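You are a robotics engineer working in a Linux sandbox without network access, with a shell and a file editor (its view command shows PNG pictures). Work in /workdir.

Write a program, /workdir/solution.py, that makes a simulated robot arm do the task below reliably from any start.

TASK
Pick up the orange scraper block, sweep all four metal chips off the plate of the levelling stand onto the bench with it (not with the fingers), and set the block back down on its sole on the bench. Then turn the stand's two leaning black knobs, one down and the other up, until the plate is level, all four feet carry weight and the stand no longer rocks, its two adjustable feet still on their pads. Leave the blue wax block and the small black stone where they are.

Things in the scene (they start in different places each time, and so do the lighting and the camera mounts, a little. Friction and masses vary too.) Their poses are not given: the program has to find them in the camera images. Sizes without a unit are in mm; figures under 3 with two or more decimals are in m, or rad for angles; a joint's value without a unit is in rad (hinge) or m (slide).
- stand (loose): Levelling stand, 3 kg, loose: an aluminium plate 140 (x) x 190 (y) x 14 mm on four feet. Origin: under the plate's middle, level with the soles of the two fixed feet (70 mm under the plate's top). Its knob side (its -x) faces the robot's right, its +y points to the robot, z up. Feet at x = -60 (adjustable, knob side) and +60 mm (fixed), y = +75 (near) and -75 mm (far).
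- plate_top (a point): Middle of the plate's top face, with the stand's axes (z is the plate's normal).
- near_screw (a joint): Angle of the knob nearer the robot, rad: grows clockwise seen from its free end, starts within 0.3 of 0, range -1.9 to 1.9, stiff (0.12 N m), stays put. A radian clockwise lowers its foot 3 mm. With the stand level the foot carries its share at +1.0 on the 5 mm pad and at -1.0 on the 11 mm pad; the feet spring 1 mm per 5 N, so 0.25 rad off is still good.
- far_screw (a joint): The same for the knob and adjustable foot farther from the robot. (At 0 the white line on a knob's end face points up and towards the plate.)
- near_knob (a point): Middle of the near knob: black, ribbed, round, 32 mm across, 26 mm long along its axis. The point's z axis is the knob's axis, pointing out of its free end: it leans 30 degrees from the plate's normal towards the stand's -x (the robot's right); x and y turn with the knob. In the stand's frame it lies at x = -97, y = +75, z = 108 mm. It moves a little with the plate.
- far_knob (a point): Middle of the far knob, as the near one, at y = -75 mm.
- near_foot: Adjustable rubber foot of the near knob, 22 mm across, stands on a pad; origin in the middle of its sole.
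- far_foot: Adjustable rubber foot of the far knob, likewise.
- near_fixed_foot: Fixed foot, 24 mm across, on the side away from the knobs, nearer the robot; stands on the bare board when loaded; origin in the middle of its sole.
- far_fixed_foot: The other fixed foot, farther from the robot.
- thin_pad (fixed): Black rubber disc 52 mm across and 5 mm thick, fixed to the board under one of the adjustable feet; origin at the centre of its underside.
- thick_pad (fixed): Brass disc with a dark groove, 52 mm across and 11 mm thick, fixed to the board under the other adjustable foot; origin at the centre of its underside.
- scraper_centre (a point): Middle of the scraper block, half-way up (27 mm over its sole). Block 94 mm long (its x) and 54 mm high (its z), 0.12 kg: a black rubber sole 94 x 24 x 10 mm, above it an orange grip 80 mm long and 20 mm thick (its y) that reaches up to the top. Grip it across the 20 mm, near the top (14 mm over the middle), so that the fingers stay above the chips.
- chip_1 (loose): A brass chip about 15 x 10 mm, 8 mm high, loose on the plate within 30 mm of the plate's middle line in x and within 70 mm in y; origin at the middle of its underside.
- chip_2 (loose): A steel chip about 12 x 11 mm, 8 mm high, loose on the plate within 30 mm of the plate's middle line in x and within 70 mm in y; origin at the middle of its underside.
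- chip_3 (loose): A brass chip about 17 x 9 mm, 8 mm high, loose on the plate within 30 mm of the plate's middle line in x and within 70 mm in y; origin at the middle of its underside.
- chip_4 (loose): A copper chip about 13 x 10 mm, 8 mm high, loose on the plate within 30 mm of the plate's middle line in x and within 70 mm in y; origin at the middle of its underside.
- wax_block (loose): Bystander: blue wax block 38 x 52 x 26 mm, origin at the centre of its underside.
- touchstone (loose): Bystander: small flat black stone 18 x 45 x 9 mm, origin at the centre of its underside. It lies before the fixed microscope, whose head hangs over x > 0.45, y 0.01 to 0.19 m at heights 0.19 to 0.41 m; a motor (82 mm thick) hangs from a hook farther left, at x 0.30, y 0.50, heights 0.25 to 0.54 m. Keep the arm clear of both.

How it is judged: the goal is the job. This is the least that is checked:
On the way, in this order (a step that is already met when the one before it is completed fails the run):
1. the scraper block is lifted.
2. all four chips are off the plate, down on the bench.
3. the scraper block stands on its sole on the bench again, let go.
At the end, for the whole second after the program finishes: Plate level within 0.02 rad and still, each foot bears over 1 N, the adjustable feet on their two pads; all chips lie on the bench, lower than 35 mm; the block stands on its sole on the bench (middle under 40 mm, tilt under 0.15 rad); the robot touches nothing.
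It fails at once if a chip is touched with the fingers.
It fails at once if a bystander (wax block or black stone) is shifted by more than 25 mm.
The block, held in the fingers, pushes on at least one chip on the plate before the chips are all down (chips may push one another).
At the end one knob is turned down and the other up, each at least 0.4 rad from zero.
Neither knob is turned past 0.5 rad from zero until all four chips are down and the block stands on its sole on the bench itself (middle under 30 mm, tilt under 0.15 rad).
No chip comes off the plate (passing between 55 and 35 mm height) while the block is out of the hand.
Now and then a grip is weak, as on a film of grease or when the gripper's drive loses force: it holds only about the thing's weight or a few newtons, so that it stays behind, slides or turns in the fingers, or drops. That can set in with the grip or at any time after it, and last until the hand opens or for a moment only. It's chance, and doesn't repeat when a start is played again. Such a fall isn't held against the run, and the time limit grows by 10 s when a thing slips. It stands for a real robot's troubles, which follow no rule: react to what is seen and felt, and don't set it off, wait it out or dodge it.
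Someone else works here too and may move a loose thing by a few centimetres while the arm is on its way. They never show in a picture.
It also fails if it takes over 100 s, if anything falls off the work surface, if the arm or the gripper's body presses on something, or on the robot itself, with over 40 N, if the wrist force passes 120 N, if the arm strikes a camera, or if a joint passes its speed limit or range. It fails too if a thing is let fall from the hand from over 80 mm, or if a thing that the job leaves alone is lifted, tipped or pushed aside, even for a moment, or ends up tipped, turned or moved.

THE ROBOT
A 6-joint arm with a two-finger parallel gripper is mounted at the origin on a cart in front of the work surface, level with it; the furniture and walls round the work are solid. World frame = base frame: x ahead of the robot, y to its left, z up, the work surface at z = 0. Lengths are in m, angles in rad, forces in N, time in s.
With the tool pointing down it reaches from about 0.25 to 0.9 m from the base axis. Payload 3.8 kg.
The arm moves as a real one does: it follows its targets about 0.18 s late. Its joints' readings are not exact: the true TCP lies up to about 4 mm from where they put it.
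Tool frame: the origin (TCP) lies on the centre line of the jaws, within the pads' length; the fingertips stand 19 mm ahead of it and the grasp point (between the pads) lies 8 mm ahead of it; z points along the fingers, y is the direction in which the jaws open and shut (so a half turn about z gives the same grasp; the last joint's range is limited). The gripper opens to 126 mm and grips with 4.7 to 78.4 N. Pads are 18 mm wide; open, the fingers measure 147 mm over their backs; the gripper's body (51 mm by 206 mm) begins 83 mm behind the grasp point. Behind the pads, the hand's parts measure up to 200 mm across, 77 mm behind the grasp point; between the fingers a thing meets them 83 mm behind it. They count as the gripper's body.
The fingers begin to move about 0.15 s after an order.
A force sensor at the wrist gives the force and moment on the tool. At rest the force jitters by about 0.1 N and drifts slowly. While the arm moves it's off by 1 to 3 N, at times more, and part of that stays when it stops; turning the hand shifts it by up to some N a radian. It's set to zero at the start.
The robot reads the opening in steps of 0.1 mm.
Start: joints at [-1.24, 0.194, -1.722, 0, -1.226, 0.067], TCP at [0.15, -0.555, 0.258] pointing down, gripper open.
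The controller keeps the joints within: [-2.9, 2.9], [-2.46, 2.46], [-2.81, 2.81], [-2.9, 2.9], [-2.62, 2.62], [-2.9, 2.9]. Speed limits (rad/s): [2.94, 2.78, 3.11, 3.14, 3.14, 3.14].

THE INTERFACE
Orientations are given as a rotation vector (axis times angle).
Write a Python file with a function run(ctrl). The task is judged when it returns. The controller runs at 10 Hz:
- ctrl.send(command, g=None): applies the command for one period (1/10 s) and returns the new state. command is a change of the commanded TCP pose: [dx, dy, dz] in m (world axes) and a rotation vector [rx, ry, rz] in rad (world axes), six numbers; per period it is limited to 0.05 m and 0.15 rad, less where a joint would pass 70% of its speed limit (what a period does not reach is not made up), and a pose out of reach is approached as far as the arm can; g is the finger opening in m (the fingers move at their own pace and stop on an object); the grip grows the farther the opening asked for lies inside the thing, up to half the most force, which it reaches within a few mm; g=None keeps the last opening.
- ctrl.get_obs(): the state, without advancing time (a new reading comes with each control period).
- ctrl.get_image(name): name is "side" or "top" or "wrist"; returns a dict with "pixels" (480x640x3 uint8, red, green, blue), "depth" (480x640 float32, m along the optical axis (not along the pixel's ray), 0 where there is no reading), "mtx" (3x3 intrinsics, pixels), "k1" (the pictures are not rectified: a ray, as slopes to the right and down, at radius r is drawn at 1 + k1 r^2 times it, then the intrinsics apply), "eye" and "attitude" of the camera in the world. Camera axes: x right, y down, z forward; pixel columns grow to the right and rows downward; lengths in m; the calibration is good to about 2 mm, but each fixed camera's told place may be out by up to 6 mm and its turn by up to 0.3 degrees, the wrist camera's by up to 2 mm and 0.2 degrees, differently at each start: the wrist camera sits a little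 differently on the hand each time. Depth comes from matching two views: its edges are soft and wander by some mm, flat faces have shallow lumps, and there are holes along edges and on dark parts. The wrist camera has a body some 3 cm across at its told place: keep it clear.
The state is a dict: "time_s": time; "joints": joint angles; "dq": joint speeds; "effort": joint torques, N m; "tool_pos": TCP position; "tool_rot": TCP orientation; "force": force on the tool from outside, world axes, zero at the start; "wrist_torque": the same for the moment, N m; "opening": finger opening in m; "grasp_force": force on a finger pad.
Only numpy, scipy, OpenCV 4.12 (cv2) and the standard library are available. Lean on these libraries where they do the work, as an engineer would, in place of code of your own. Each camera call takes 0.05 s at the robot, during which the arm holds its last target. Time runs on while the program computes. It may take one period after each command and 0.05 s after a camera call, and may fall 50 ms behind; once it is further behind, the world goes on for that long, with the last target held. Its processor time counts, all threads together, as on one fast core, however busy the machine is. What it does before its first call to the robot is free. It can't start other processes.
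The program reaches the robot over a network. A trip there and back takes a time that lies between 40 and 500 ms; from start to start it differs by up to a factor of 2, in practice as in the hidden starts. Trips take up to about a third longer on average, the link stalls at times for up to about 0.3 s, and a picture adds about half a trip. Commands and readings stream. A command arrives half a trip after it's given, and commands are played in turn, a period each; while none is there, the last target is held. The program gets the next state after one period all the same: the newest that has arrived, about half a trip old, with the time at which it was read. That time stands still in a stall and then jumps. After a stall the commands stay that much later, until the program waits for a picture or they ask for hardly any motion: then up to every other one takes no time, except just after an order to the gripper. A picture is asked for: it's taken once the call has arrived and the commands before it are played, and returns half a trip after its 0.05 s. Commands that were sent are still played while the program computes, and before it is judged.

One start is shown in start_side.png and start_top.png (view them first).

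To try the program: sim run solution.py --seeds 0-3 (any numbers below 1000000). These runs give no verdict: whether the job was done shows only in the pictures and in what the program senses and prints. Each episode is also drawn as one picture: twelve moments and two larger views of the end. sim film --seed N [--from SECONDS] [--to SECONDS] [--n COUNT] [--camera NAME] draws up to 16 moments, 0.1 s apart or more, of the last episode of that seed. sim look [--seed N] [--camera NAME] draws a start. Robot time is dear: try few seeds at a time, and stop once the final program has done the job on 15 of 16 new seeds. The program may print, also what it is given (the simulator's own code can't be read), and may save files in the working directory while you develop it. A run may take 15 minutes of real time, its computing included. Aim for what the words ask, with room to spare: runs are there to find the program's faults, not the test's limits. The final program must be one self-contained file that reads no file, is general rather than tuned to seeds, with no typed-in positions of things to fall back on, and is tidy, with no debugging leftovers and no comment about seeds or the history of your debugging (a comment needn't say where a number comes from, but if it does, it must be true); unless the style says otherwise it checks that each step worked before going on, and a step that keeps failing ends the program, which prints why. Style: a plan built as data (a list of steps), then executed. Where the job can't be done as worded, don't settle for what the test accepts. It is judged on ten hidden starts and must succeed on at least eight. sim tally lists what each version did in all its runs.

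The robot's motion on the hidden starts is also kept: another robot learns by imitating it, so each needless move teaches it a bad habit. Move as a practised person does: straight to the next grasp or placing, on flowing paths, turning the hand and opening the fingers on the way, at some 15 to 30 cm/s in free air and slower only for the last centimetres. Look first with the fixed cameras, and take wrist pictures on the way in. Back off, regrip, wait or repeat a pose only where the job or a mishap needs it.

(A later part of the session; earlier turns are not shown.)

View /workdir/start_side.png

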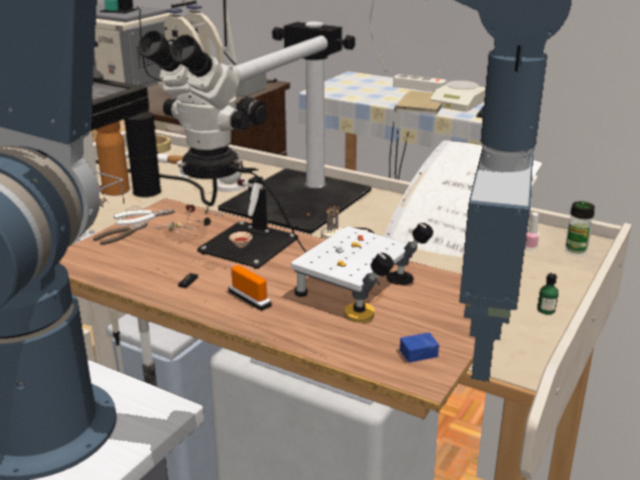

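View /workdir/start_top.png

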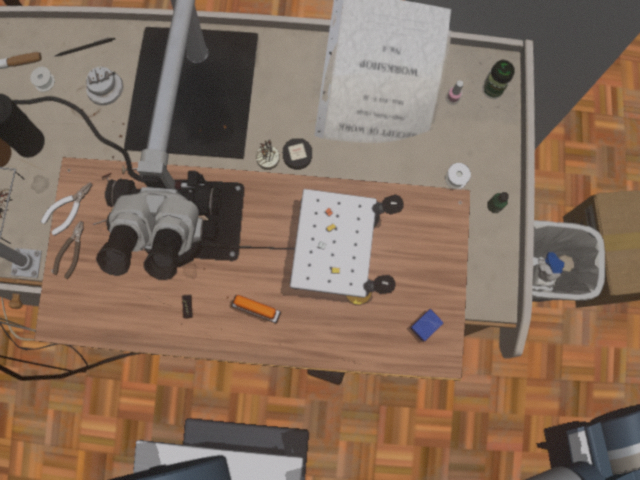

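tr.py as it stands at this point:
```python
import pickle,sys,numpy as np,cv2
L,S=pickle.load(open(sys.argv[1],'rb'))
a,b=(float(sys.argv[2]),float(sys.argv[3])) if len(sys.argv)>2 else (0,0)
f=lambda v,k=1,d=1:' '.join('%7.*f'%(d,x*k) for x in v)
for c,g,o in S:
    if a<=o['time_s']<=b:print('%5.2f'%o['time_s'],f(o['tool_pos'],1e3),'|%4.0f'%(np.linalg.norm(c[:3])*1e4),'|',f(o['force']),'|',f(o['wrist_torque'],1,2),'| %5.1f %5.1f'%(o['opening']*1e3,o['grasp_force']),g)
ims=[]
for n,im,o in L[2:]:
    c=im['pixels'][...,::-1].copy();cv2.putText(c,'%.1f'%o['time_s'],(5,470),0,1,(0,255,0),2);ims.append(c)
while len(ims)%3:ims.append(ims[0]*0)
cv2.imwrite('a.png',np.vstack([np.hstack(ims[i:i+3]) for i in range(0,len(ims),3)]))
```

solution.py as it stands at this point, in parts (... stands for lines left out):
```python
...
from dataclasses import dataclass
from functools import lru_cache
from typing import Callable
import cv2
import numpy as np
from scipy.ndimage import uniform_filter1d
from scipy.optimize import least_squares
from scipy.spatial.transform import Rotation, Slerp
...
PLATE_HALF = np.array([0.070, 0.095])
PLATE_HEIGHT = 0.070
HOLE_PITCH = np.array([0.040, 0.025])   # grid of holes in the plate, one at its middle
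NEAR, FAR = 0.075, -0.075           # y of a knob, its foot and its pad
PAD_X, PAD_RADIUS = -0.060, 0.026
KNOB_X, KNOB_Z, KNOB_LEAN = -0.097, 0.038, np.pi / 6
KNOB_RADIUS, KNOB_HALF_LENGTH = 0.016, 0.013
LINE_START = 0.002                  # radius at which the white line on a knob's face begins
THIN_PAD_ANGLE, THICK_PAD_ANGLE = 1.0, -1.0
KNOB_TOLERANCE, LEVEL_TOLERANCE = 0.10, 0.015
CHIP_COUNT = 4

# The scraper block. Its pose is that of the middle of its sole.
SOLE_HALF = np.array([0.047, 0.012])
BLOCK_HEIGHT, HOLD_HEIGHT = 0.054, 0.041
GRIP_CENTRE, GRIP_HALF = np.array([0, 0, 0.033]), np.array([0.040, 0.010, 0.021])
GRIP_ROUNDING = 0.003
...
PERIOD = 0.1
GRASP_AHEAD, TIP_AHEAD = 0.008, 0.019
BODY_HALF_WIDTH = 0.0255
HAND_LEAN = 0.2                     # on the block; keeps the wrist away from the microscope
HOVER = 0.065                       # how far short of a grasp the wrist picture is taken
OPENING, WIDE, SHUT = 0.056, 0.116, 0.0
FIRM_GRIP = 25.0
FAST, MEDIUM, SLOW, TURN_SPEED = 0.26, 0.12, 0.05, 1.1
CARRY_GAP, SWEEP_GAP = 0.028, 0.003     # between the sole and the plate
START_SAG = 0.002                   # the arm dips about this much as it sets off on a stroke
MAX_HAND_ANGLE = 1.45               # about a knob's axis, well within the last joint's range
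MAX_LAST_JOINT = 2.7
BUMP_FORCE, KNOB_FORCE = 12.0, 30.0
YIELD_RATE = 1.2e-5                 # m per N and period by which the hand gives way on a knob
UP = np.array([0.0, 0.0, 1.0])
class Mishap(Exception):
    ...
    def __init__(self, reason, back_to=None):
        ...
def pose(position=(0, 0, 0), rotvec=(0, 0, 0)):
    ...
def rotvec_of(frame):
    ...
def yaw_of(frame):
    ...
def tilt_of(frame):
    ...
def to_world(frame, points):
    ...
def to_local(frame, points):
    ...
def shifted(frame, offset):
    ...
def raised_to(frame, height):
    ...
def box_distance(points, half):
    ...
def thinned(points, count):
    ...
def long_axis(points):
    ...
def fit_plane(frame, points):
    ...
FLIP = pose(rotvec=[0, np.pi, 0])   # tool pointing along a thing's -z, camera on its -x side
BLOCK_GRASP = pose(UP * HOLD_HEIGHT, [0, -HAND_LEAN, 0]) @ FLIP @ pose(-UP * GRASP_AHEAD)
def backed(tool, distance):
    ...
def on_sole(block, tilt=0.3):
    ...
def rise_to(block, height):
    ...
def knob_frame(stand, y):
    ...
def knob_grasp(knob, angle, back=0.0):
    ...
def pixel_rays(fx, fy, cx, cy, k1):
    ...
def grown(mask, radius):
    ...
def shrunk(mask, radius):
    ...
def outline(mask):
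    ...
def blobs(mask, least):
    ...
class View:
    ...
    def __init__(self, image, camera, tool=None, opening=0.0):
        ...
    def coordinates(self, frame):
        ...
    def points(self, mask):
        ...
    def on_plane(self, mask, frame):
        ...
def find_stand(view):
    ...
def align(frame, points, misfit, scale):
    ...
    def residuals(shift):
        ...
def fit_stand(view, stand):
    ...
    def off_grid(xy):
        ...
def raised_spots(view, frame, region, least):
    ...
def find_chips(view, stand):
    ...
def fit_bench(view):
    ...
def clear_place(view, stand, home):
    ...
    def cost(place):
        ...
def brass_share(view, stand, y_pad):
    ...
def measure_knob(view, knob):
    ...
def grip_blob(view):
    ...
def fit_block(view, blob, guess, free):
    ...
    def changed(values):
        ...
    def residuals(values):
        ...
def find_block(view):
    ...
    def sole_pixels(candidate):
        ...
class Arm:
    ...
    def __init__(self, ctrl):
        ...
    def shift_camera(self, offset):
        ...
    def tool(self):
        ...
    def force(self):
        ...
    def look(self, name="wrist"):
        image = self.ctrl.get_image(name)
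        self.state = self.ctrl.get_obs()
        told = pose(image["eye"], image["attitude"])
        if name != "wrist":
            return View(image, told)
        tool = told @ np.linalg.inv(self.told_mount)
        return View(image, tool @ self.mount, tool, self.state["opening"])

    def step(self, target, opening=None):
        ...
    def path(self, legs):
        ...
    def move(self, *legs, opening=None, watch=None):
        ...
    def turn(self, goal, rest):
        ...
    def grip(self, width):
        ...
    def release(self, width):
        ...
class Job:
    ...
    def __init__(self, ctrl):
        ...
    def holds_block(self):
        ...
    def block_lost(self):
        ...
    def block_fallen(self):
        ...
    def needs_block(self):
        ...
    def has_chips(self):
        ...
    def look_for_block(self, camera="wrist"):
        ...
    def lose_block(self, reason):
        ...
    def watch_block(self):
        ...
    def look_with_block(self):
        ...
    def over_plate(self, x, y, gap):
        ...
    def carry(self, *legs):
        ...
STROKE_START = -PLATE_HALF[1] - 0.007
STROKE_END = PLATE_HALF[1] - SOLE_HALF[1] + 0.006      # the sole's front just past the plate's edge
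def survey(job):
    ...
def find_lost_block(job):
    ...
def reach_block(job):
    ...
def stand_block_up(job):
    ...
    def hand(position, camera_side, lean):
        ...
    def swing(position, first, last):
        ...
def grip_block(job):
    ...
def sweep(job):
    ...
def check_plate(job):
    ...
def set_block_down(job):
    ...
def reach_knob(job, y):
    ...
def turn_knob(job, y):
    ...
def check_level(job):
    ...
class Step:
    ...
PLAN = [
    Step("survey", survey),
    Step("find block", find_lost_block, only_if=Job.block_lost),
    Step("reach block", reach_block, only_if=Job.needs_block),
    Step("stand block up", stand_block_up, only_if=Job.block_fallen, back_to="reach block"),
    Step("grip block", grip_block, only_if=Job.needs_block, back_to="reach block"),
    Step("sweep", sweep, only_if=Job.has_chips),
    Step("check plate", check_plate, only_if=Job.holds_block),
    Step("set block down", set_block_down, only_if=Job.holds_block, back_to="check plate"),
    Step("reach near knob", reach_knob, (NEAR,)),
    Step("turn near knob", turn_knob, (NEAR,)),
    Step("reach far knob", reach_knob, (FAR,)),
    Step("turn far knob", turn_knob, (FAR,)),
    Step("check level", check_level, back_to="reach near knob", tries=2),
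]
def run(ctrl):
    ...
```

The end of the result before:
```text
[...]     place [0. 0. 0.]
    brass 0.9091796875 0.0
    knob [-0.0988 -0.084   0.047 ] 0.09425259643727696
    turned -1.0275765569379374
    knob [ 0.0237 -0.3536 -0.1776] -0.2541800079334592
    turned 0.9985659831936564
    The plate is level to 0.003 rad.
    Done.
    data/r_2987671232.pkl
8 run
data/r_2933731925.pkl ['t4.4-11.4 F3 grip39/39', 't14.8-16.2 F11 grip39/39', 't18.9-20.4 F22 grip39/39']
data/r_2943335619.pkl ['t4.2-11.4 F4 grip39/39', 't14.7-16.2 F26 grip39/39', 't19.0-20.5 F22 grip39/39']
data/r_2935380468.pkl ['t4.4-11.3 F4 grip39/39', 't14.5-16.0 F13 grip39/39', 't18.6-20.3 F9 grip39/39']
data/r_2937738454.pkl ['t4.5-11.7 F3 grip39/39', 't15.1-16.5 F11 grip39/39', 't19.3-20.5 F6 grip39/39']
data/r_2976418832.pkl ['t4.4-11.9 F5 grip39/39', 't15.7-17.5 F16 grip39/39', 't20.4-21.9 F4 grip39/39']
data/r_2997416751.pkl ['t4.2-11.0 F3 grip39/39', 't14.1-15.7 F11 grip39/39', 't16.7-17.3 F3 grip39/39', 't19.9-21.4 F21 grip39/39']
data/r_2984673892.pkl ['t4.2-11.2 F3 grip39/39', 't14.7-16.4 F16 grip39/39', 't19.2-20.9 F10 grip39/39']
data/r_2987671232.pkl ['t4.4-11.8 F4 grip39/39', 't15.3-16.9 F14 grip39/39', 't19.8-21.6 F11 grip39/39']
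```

```bash
cd /workdir; python tr.py data/r_2943335619.pkl 14.3 20.9 | cut -c1-100; python tr.py data/r_2997416751.pkl
```

View /workdir/a.png

```text
14.33   447.6  -294.7   129.5 |  35 |    -0.4    -0.3    -1.0 |   -0.52    0.08    0.00 |  56.0   0.
14.43   448.7  -289.2   121.2 |   0 |    -0.5    -0.1    -0.7 |   -0.52    0.08    0.00 |  56.0   0.
14.53   449.5  -286.1   116.0 |   0 |     0.1    -0.8    -0.2 |   -0.52    0.07    0.00 |  56.0   0.
14.62   449.9  -284.8   113.8 |   0 |     0.1     0.1    -0.2 |   -0.52    0.08   -0.01 |  53.4   0.
14.73   449.9  -284.7   113.3 |   0 |   -23.9    -3.2     9.4 |   -0.31    3.84    2.36 |  33.5   9.
14.83   450.6  -284.5   113.2 |   0 |     2.4     2.3    -0.5 |   -0.26   -0.38   -0.13 |  31.3  39.
14.93   450.7  -284.6   113.1 |   0 |     2.0     2.3    -0.8 |   -0.23   -0.33   -0.05 |  31.3  39.
15.03   450.7  -284.6   113.1 |   0 |     2.1     2.6    -1.1 |   -0.18   -0.27   -0.21 |  31.3  39.
15.13   450.7  -284.6   113.1 |   0 |     2.3     2.7    -1.3 |   -0.17   -0.27   -0.29 |  31.3  39.
15.23   450.5  -284.4   112.9 |   0 |     3.0     2.0    -1.7 |   -0.34   -0.52   -0.47 |  31.3  39.
15.33   450.4  -284.3   112.9 |   0 |     4.1     3.2    -3.1 |   -0.26   -0.60   -0.52 |  31.3  39.
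15.43   450.5  -284.4   112.8 |   1 |     3.3     2.7    -3.9 |   -0.27   -0.51   -0.47 |  31.3  39.
15.53   450.5  -284.4   112.8 |   0 |     5.0     4.0    -5.5 |   -0.29   -0.69   -0.59 |  31.3  39.
15.63   450.5  -284.4   112.7 |   1 |     6.1     4.9    -5.9 |   -0.37   -0.70   -0.61 |  31.3  39.
15.73   450.5  -284.4   112.7 |   1 |     6.3     5.2    -7.3 |   -0.36   -0.85   -0.69 |  31.3  39.
15.83   450.4  -284.3   112.4 |   1 |     4.5     4.3    -6.7 |   -0.41   -0.71   -0.62 |  31.3  39.
15.93   450.3  -284.3   112.3 |   1 |     5.9     5.3    -8.5 |   -0.41   -0.80   -0.67 |  31.3  39.
16.03   450.3  -284.3   112.2 |   1 |     6.6     6.5    -8.8 |   -0.39   -0.86   -0.69 |  31.3  39.
16.13   450.3  -284.2   112.0 |   0 |     4.5     4.6    -8.0 |   -0.42   -0.65   -0.56 |  31.3  39.
16.23   450.2  -284.2   111.7 |   0 |     3.2     3.3    -6.3 |   -0.45   -0.44   -0.42 |  31.3  39.
16.33   450.2  -284.3   111.8 |   0 |     1.1    -0.8     0.6 |   -0.55    0.03   -0.03 |  35.0   0.
16.43   450.1  -284.2   111.7 |   0 |    -0.2    -0.1     0.0 |   -0.53    0.09    0.01 |  51.5   0.
16.73   450.4  -283.8   111.7 |  84 |    -0.0    -0.2     0.0 |   -0.52    0.08   -0.00 |  56.0   0.
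16.83   450.5  -283.7   111.7 | 167 |     0.1    -0.3    -0.1 |   -0.53    0.09   -0.00 |  56.0   0.
16.93   450.0  -283.0   112.6 | 194 |     0.0     0.0    -0.7 |   -0.55    0.10    0.01 |  56.0   0.
17.03   450.3  -284.5   120.0 | 195 |     0.2     0.6    -2.0 |   -0.45    0.05   -0.02 |  56.0   0.
17.13   453.8  -295.3   134.5 | 251 |    -0.2    -0.5    -0.3 |   -0.52    0.15    0.04 |  56.0   0.
17.23   464.9  -307.7   150.8 | 251 |    -0.9     0.0     0.7 |   -0.44    0.11    0.02 |  56.0   0.
17.33   481.0  -319.7   160.8 | 251 |    -0.2    -1.7     1.7 |   -0.52    0.13    0.02 |  56.0   0.
17.43   501.5  -328.2   163.7 | 251 |    -0.9    -0.1     0.6 |   -0.52    0.11    0.01 |  56.0   0.
17.53   523.9  -335.0   164.7 | 167 |     1.1     0.5     0.1 |   -0.51    0.09   -0.00 |  56.0   0.
17.63   547.5  -341.3   166.1 |  84 |     1.2    -1.1     0.3 |   -0.51    0.05   -0.02 |  56.0   0.
17.98   590.0  -349.5   167.0 |  54 |     0.4    -0.6    -0.2 |   -0.51    0.06   -0.02 |  56.0   0.
18.08   590.6  -347.9   166.1 | 108 |    -0.1    -0.5    -0.0 |   -0.53    0.08   -0.00 |  56.0   0.
18.18   591.8  -346.0   165.9 | 147 |    -0.2    -0.8     0.8 |   -0.48    0.12    0.02 |  56.0   0.
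18.28   594.8  -343.1   160.9 | 129 |    -0.1    -1.3     0.3 |   -0.53    0.05   -0.02 |  56.0   0.
18.38   595.3  -335.6   149.6 | 110 |    -0.2    -0.8    -0.3 |   -0.53    0.08    0.00 |  56.0   0.
18.48   595.3  -326.9   137.4 |  71 |     0.2    -0.1    -0.6 |   -0.52    0.10    0.00 |  56.0   0.
18.58   596.2  -320.1   126.7 |  36 |    -0.8     0.4     0.0 |   -0.51    0.10    0.01 |  56.0   0.
18.68   597.4  -315.4   118.5 |   0 |    -0.2    -0.2    -0.7 |   -0.52    0.09   -0.00 |  56.0   0.
18.78   598.1  -312.5   113.1 |   0 |    -0.1     0.1     0.1 |   -0.53    0.09   -0.01 |  56.0   0.
18.88   598.5  -311.5   110.9 |   0 |     0.3    -0.2     0.0 |   -0.52    0.10   -0.01 |  52.4   0.
18.98   598.5  -311.6   110.5 |   0 |   -16.2   -14.2     1.2 |   -2.70    2.76    1.32 |  33.5   7.
19.08   599.5  -311.5   110.4 |   0 |     4.3     2.3    -3.7 |   -0.57   -0.55   -0.25 |  31.3  39.
19.18   599.5  -311.5   110.4 |   1 |     4.2     0.7    -3.6 |   -0.76   -0.58   -0.33 |  31.3  39.
19.28   599.5  -311.5   110.4 |   1 |     4.3     0.9    -3.6 |   -0.76   -0.57   -0.33 |  31.3  39.
19.38   599.4  -311.5   110.3 |   1 |     5.7    -2.0    -1.9 |   -1.07   -0.91   -0.50 |  31.3  39.
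19.48   599.4  -311.5   110.3 |   1 |     4.6    -2.7    -1.2 |   -1.10   -0.75   -0.39 |  31.3  39.
19.58   599.4  -311.5   110.3 |   1 |     3.1    -3.4    -0.6 |   -1.13   -0.49   -0.23 |  31.3  39.
19.68   599.3  -311.5   110.3 |   0 |     1.4    -4.1     0.6 |   -1.14   -0.14   -0.02 |  31.3  39.
19.78   599.3  -311.5   110.3 |   0 |    -0.2    -4.4     1.4 |   -1.12    0.24    0.21 |  31.3  39.
19.88   599.3  -311.5   110.3 |   0 |    -3.1    -5.0     2.2 |   -1.06    0.63    0.45 |  31.3  39.
19.98   599.2  -311.5   110.3 |   1 |    -5.4    -4.5     3.5 |   -0.98    0.98    0.67 |  31.3  39.
20.08   599.2  -311.5   110.3 |   1 |    -8.0    -5.2     4.0 |   -0.88    1.34    0.90 |  31.3  39.
20.18   599.1  -311.5   110.3 |   1 |    -8.6    -5.4     6.0 |   -0.82    1.61    1.06 |  31.3  39.
20.28   599.1  -311.5   110.3 |   1 |   -10.0    -4.9     6.9 |   -0.75    1.82    1.19 |  31.3  39.
20.38   599.1  -311.5   110.3 |   0 |   -10.3    -5.6     6.9 |   -0.69    1.97    1.27 |  31.3  39.
20.48   599.1  -311.4   110.3 |   0 |   -10.9    -4.5     6.7 |   -0.65    2.04    1.31 |  31.3  39.
20.58   599.3  -311.4   110.2 |   0 |     0.4    -0.3    -0.5 |   -0.52    0.07   -0.02 |  35.0   0.
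20.68   599.3  -311.4   110.3 |   0 |    -0.1     0.2     0.2 |   -0.49    0.08   -0.02 |  51.5   0.
```

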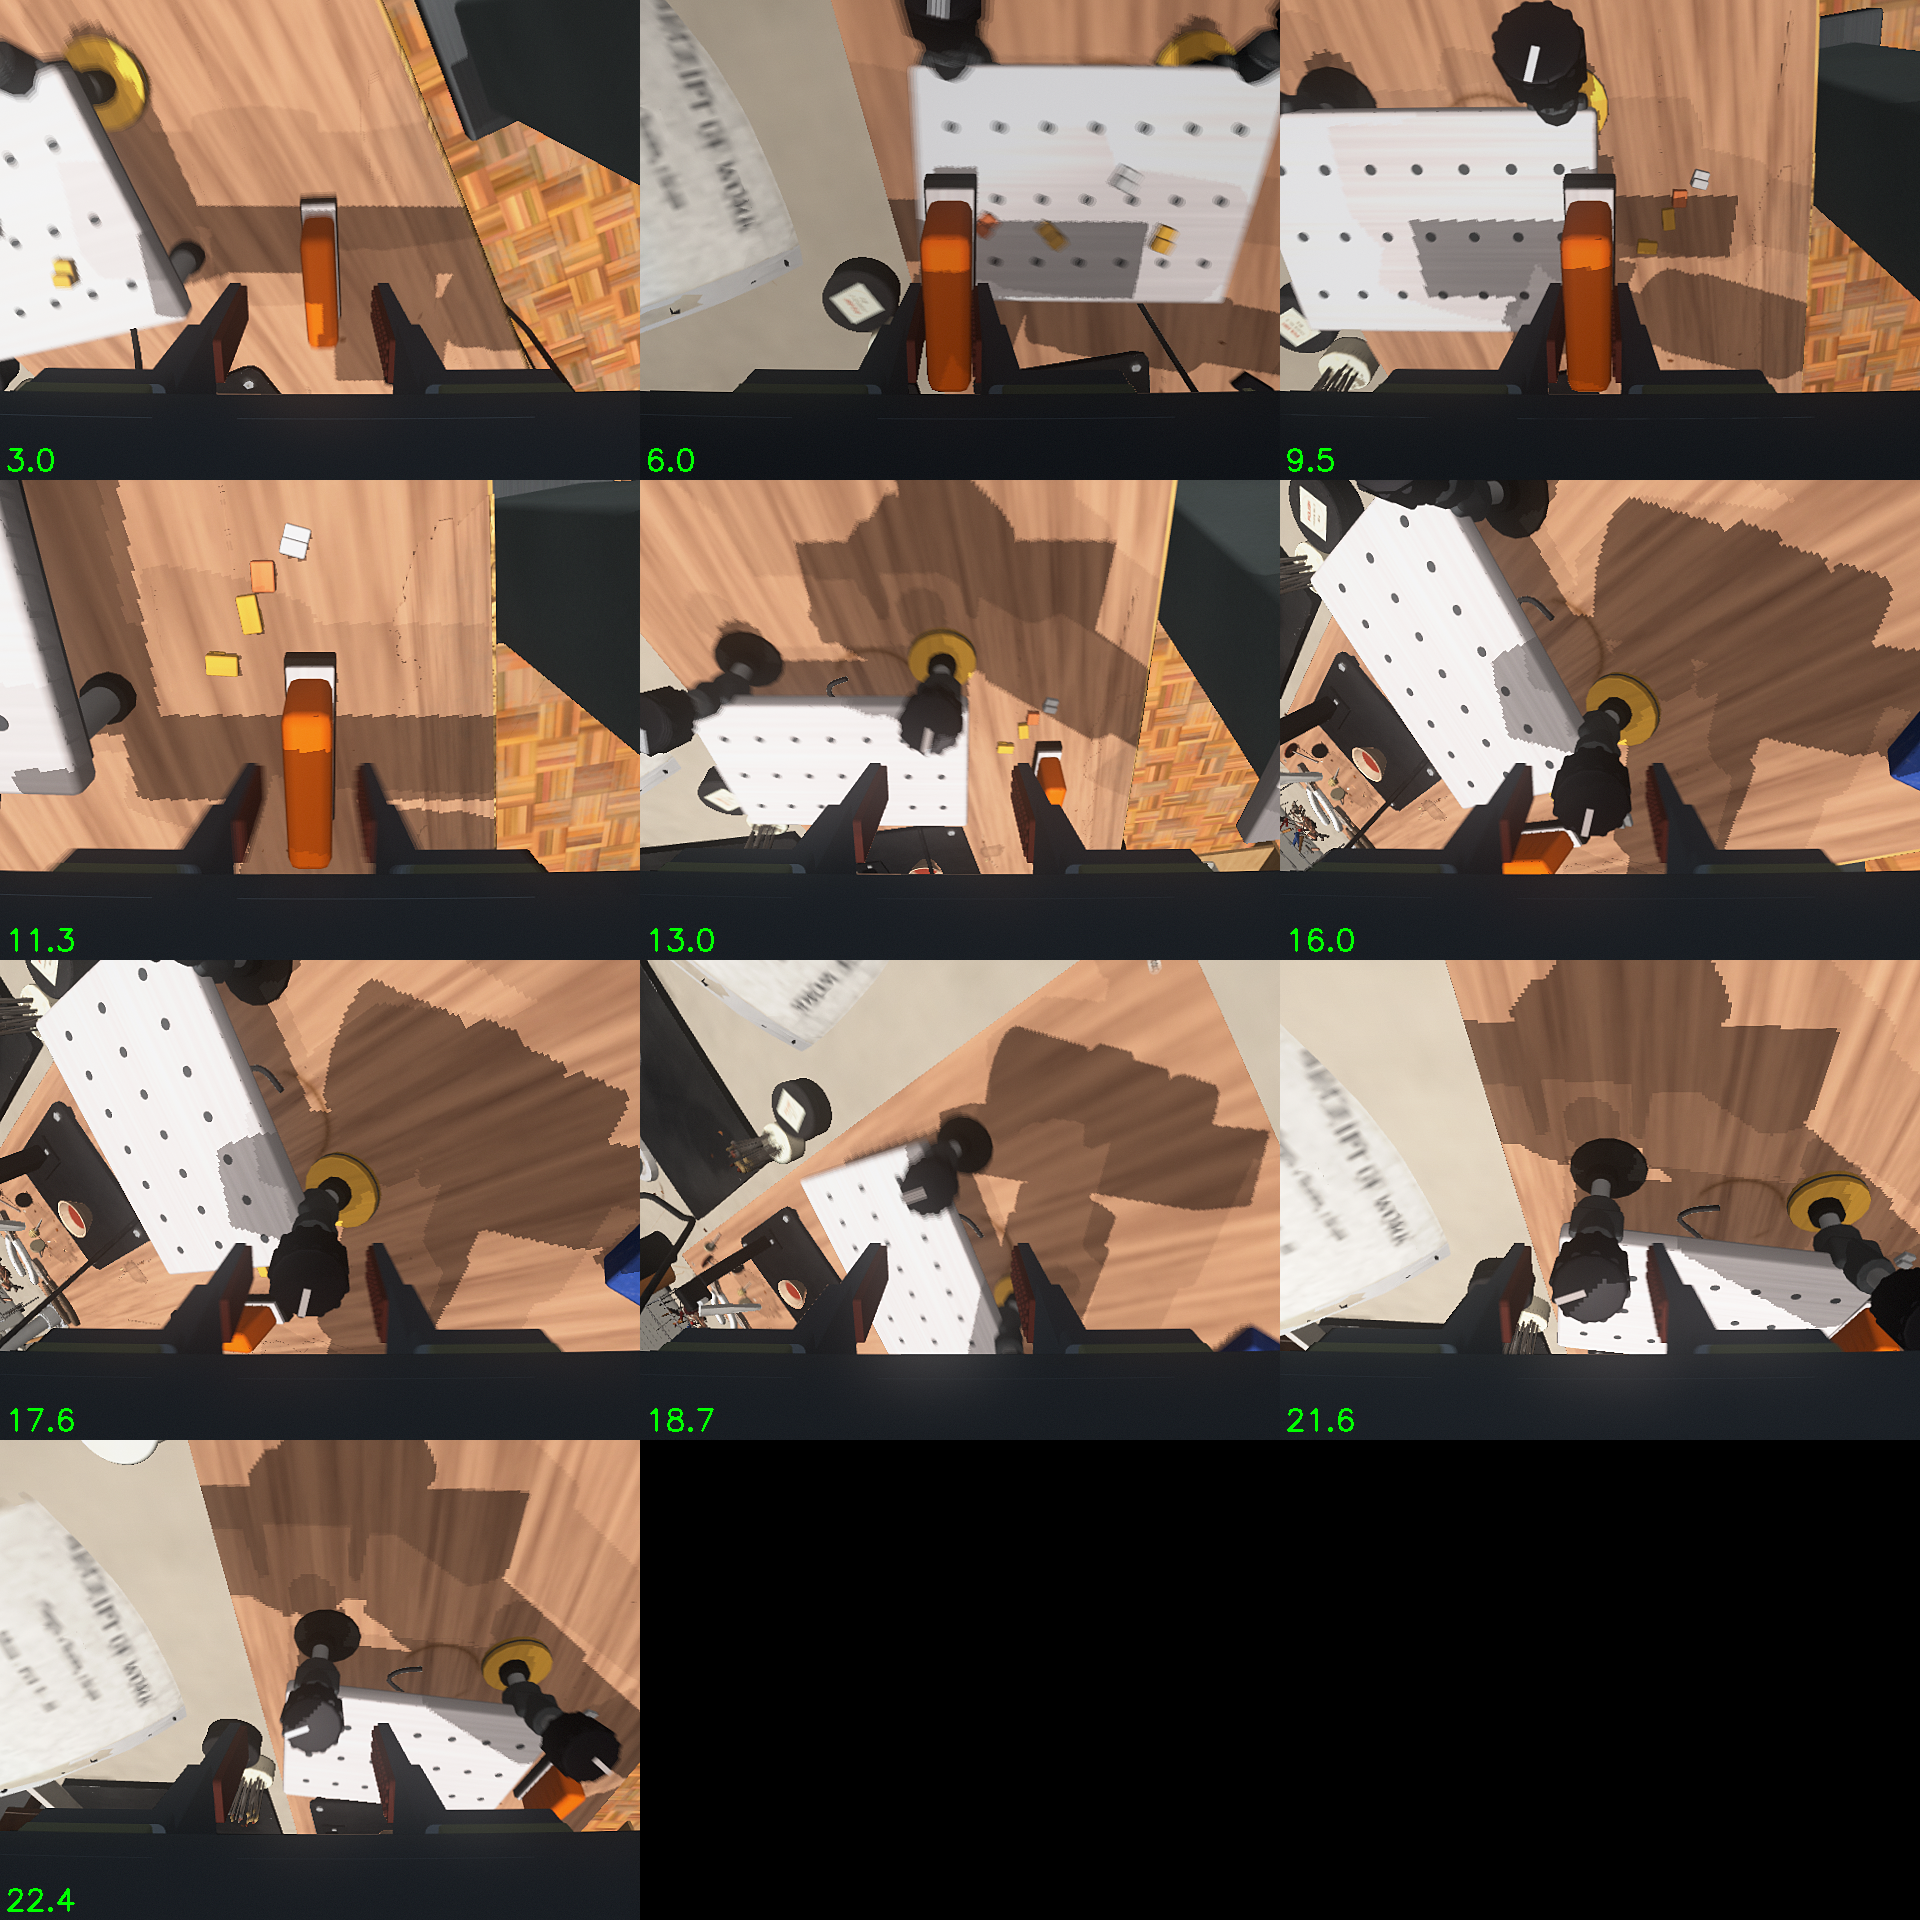

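```bash
cd /workdir; python - <<'E'
s=open('solution.py').read()
def rep(a,b):
    global s
    assert s.count(a)==1,a
    s=s.replace(a,b)
rep('''        image = self.ctrl.get_image(name)
        self.state''','''        """Take a picture, once the hand has so nearly arrived that it will not be blurred."""
        for _ in range(3):
            if np.linalg.norm(self.tool[:3, 3] - self.target[:3, 3]) > 0.012:
                self.step(self.target)
        image = self.ctrl.get_image(name)
        self.state''')
rep("= 0.10, 0.015","= 0.12, 0.015")
open('solution.py','w').write(s)
w=open('wrap.txt').read()
w=w.replace("            o=ctrl.send(c,g);","""            if g is not None:s.g=g
            if s.n is not None:s.n+=1
            fake=s.n is not None and INJ[1]<=s.n<INJ[1]+INJ[2]
            o=dict(ctrl.send(c,INJ[3] if fake and s.g==0 else s.g))
            if s.g==0 and o['grasp_force']>25 and not s.on:
                s.on=True;s.k+=1
                if s.k==INJ[0]:s.n=0
            if s.g:s.on=False
            """).replace("    class C:\n","    class C:\n        g=None;n=None;k=0;on=False\n")
open('wrapi.txt','w').write(w)
E
cat > inj.sh <<'E'
# seed "(grip no, delay, periods, opening)"
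(cat solution.py; echo "INJ=$2"; cat wrapi.txt) > devi$1.py; sim run devi$1.py --seeds $1 | grep -v -e '^ *hold' -e brass -e ' knob \['
E
sh inj.sh 20 "(1,1,6,.026)"; sh inj.sh 21 "(1,5,3,.028)"; sh inj.sh 22 "(1,34,14,.0235)"; sh inj.sh 23 "(2,4,30,.035)"
```

```text
seed 20: ran (30.2 s, 0.25 s of it while the program computed)
  peaks (forces smoothed over 0.04 s; joint_speed as a share of its limit): {'wrist_N': 12.45, 'joint_speed': 0.33}; upsets: ['scraper was moved 26 mm at 2.1 s']
  printed:
       misfit 1.1388114085417609 [ 0.3873 -0.075  -0.0013] 1.3458773231183467
       misfit 0.7607347019846638 [ 0.3648 -0.0509 -0.0014] 1.3435936515405507
    5.6 s, sweep: the block slipped out of the fingers
       misfit 0.910619465479008 [ 0.3657 -0.0507 -0.0019] 1.351759076862457
       misfit 0.5927006518835766 [ 0.3653 -0.0509 -0.0016] 1.3403184316926056
    place [0. 0. 0.]
       misfit 0.5233565212226372 [ 0.3649 -0.0513 -0.0013] 1.5892970831543012
    turned 0.978417677986174
    turned -0.9698443021381719
    The plate is level to 0.003 rad.
    Done.
    data/r_3110339912.pkl
seed 20 drawn, picture: /workdir/pics/film_25_20.png
1 run
seed 21: stopped at 10.63 s: the arm or the gripper's body pressed on something with over 40 N (arm wrist1 on microscope_c11) (10.63 s, 0.14 s of it while the program computed)
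  peaks (forces smoothed over 0.04 s; joint_speed as a share of its limit): {'wrist_N': 59.35, 'joint_speed': 0.52}
  printed:
       misfit 1.3838307456725762 [ 0.398  -0.0266  0.01  ] 1.7033911735218452
       misfit 0.6706281692366685 [ 0.3908 -0.0358 -0.0019] 1.7850878325454638
    5.8 s, sweep: the block slipped out of the fingers
       misfit 3.566495212970458 [ 0.4415 -0.0156 -0.0337] 2.106530127507905
       fallen [np.float64(3.1627268692124733), np.float64(0.7941624931177733), np.float64(5.146928640879238)] [[-0.2795  0.0339  0.9595  0.4127]
     [ 0.9601 -0.0005  0.2797 -0.0127]
     [ 0.01    0.9994 -0.0324  0.011 ]
     [ 0.      0.      0.      1.    ]]
       misfit 3.380847140527113 [ 0.4426 -0.0056 -0.034 ] 1.9148118411136146
       fallen [np.float64(3.1763971819528996), np.float64(1.5479506873056383), np.float64(3.274254812828388)] [[-0.2385  0.0345  0.9705  0.4109]
     [ 0.9711  0.014   0.2381 -0.0129]
     [-0.0054  0.9993 -0.0368  0.0104]
     [ 0.      0.      0.      1.    ]]
seed 21 drawn, picture: /workdir/pics/film_26_21.png
1 run
seed 22: ran (27.3 s, 0.29 s of it while the program computed)
  peaks (forces smoothed over 0.04 s; joint_speed as a share of its limit): {'wrist_N': 14.5, 'joint_speed': 0.35}
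  printed:
       misfit 1.191960752855186 [ 0.4097 -0.0491  0.0026] 1.1188608343071815
       misfit 0.6868309112049364 [ 0.4079 -0.0449 -0.0028] 1.1705545672422866
    9.4 s, sweep: the grip has gone weak, so the block is left on the plate for a new one
       misfit 1.1978319343980957 [ 0.4711 -0.2297  0.0646] 1.6210792105302902
       misfit 0.9778149003118646 [ 0.4713 -0.2296  0.0647] 1.621129957821864
    place [0. 0. 0.]
       misfit 0.533968751626184 [ 0.4082 -0.0438 -0.0024] 1.6325710147610382
    turned 1.0123144455977657
    turned -0.9891496747940247
    The plate is level to 0.002 rad.
    Done.
    data/r_3202876440.pkl
seed 22 drawn, picture: /workdir/pics/film_27_22.png
1 run
seed 23: stopped at 4.14 s: the arm or the gripper's body pressed on something with over 40 N (arm wrist1 on microscope_c11) (4.14 s)
  peaks (forces smoothed over 0.04 s; joint_speed as a share of its limit): {'wrist_N': 3.32, 'joint_speed': 0.18}; upsets: ['scraper was moved 27 mm at 2.2 s']
  printed:
       misfit 1.0146302894116774 [ 0.422  -0.037   0.0014] 1.629036325234993
       misfit 0.8251209536529243 [ 0.4379 -0.0165  0.0003] 1.6807170124001827
seed 23 drawn, picture: /workdir/pics/film_28_23.png
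1 run
```

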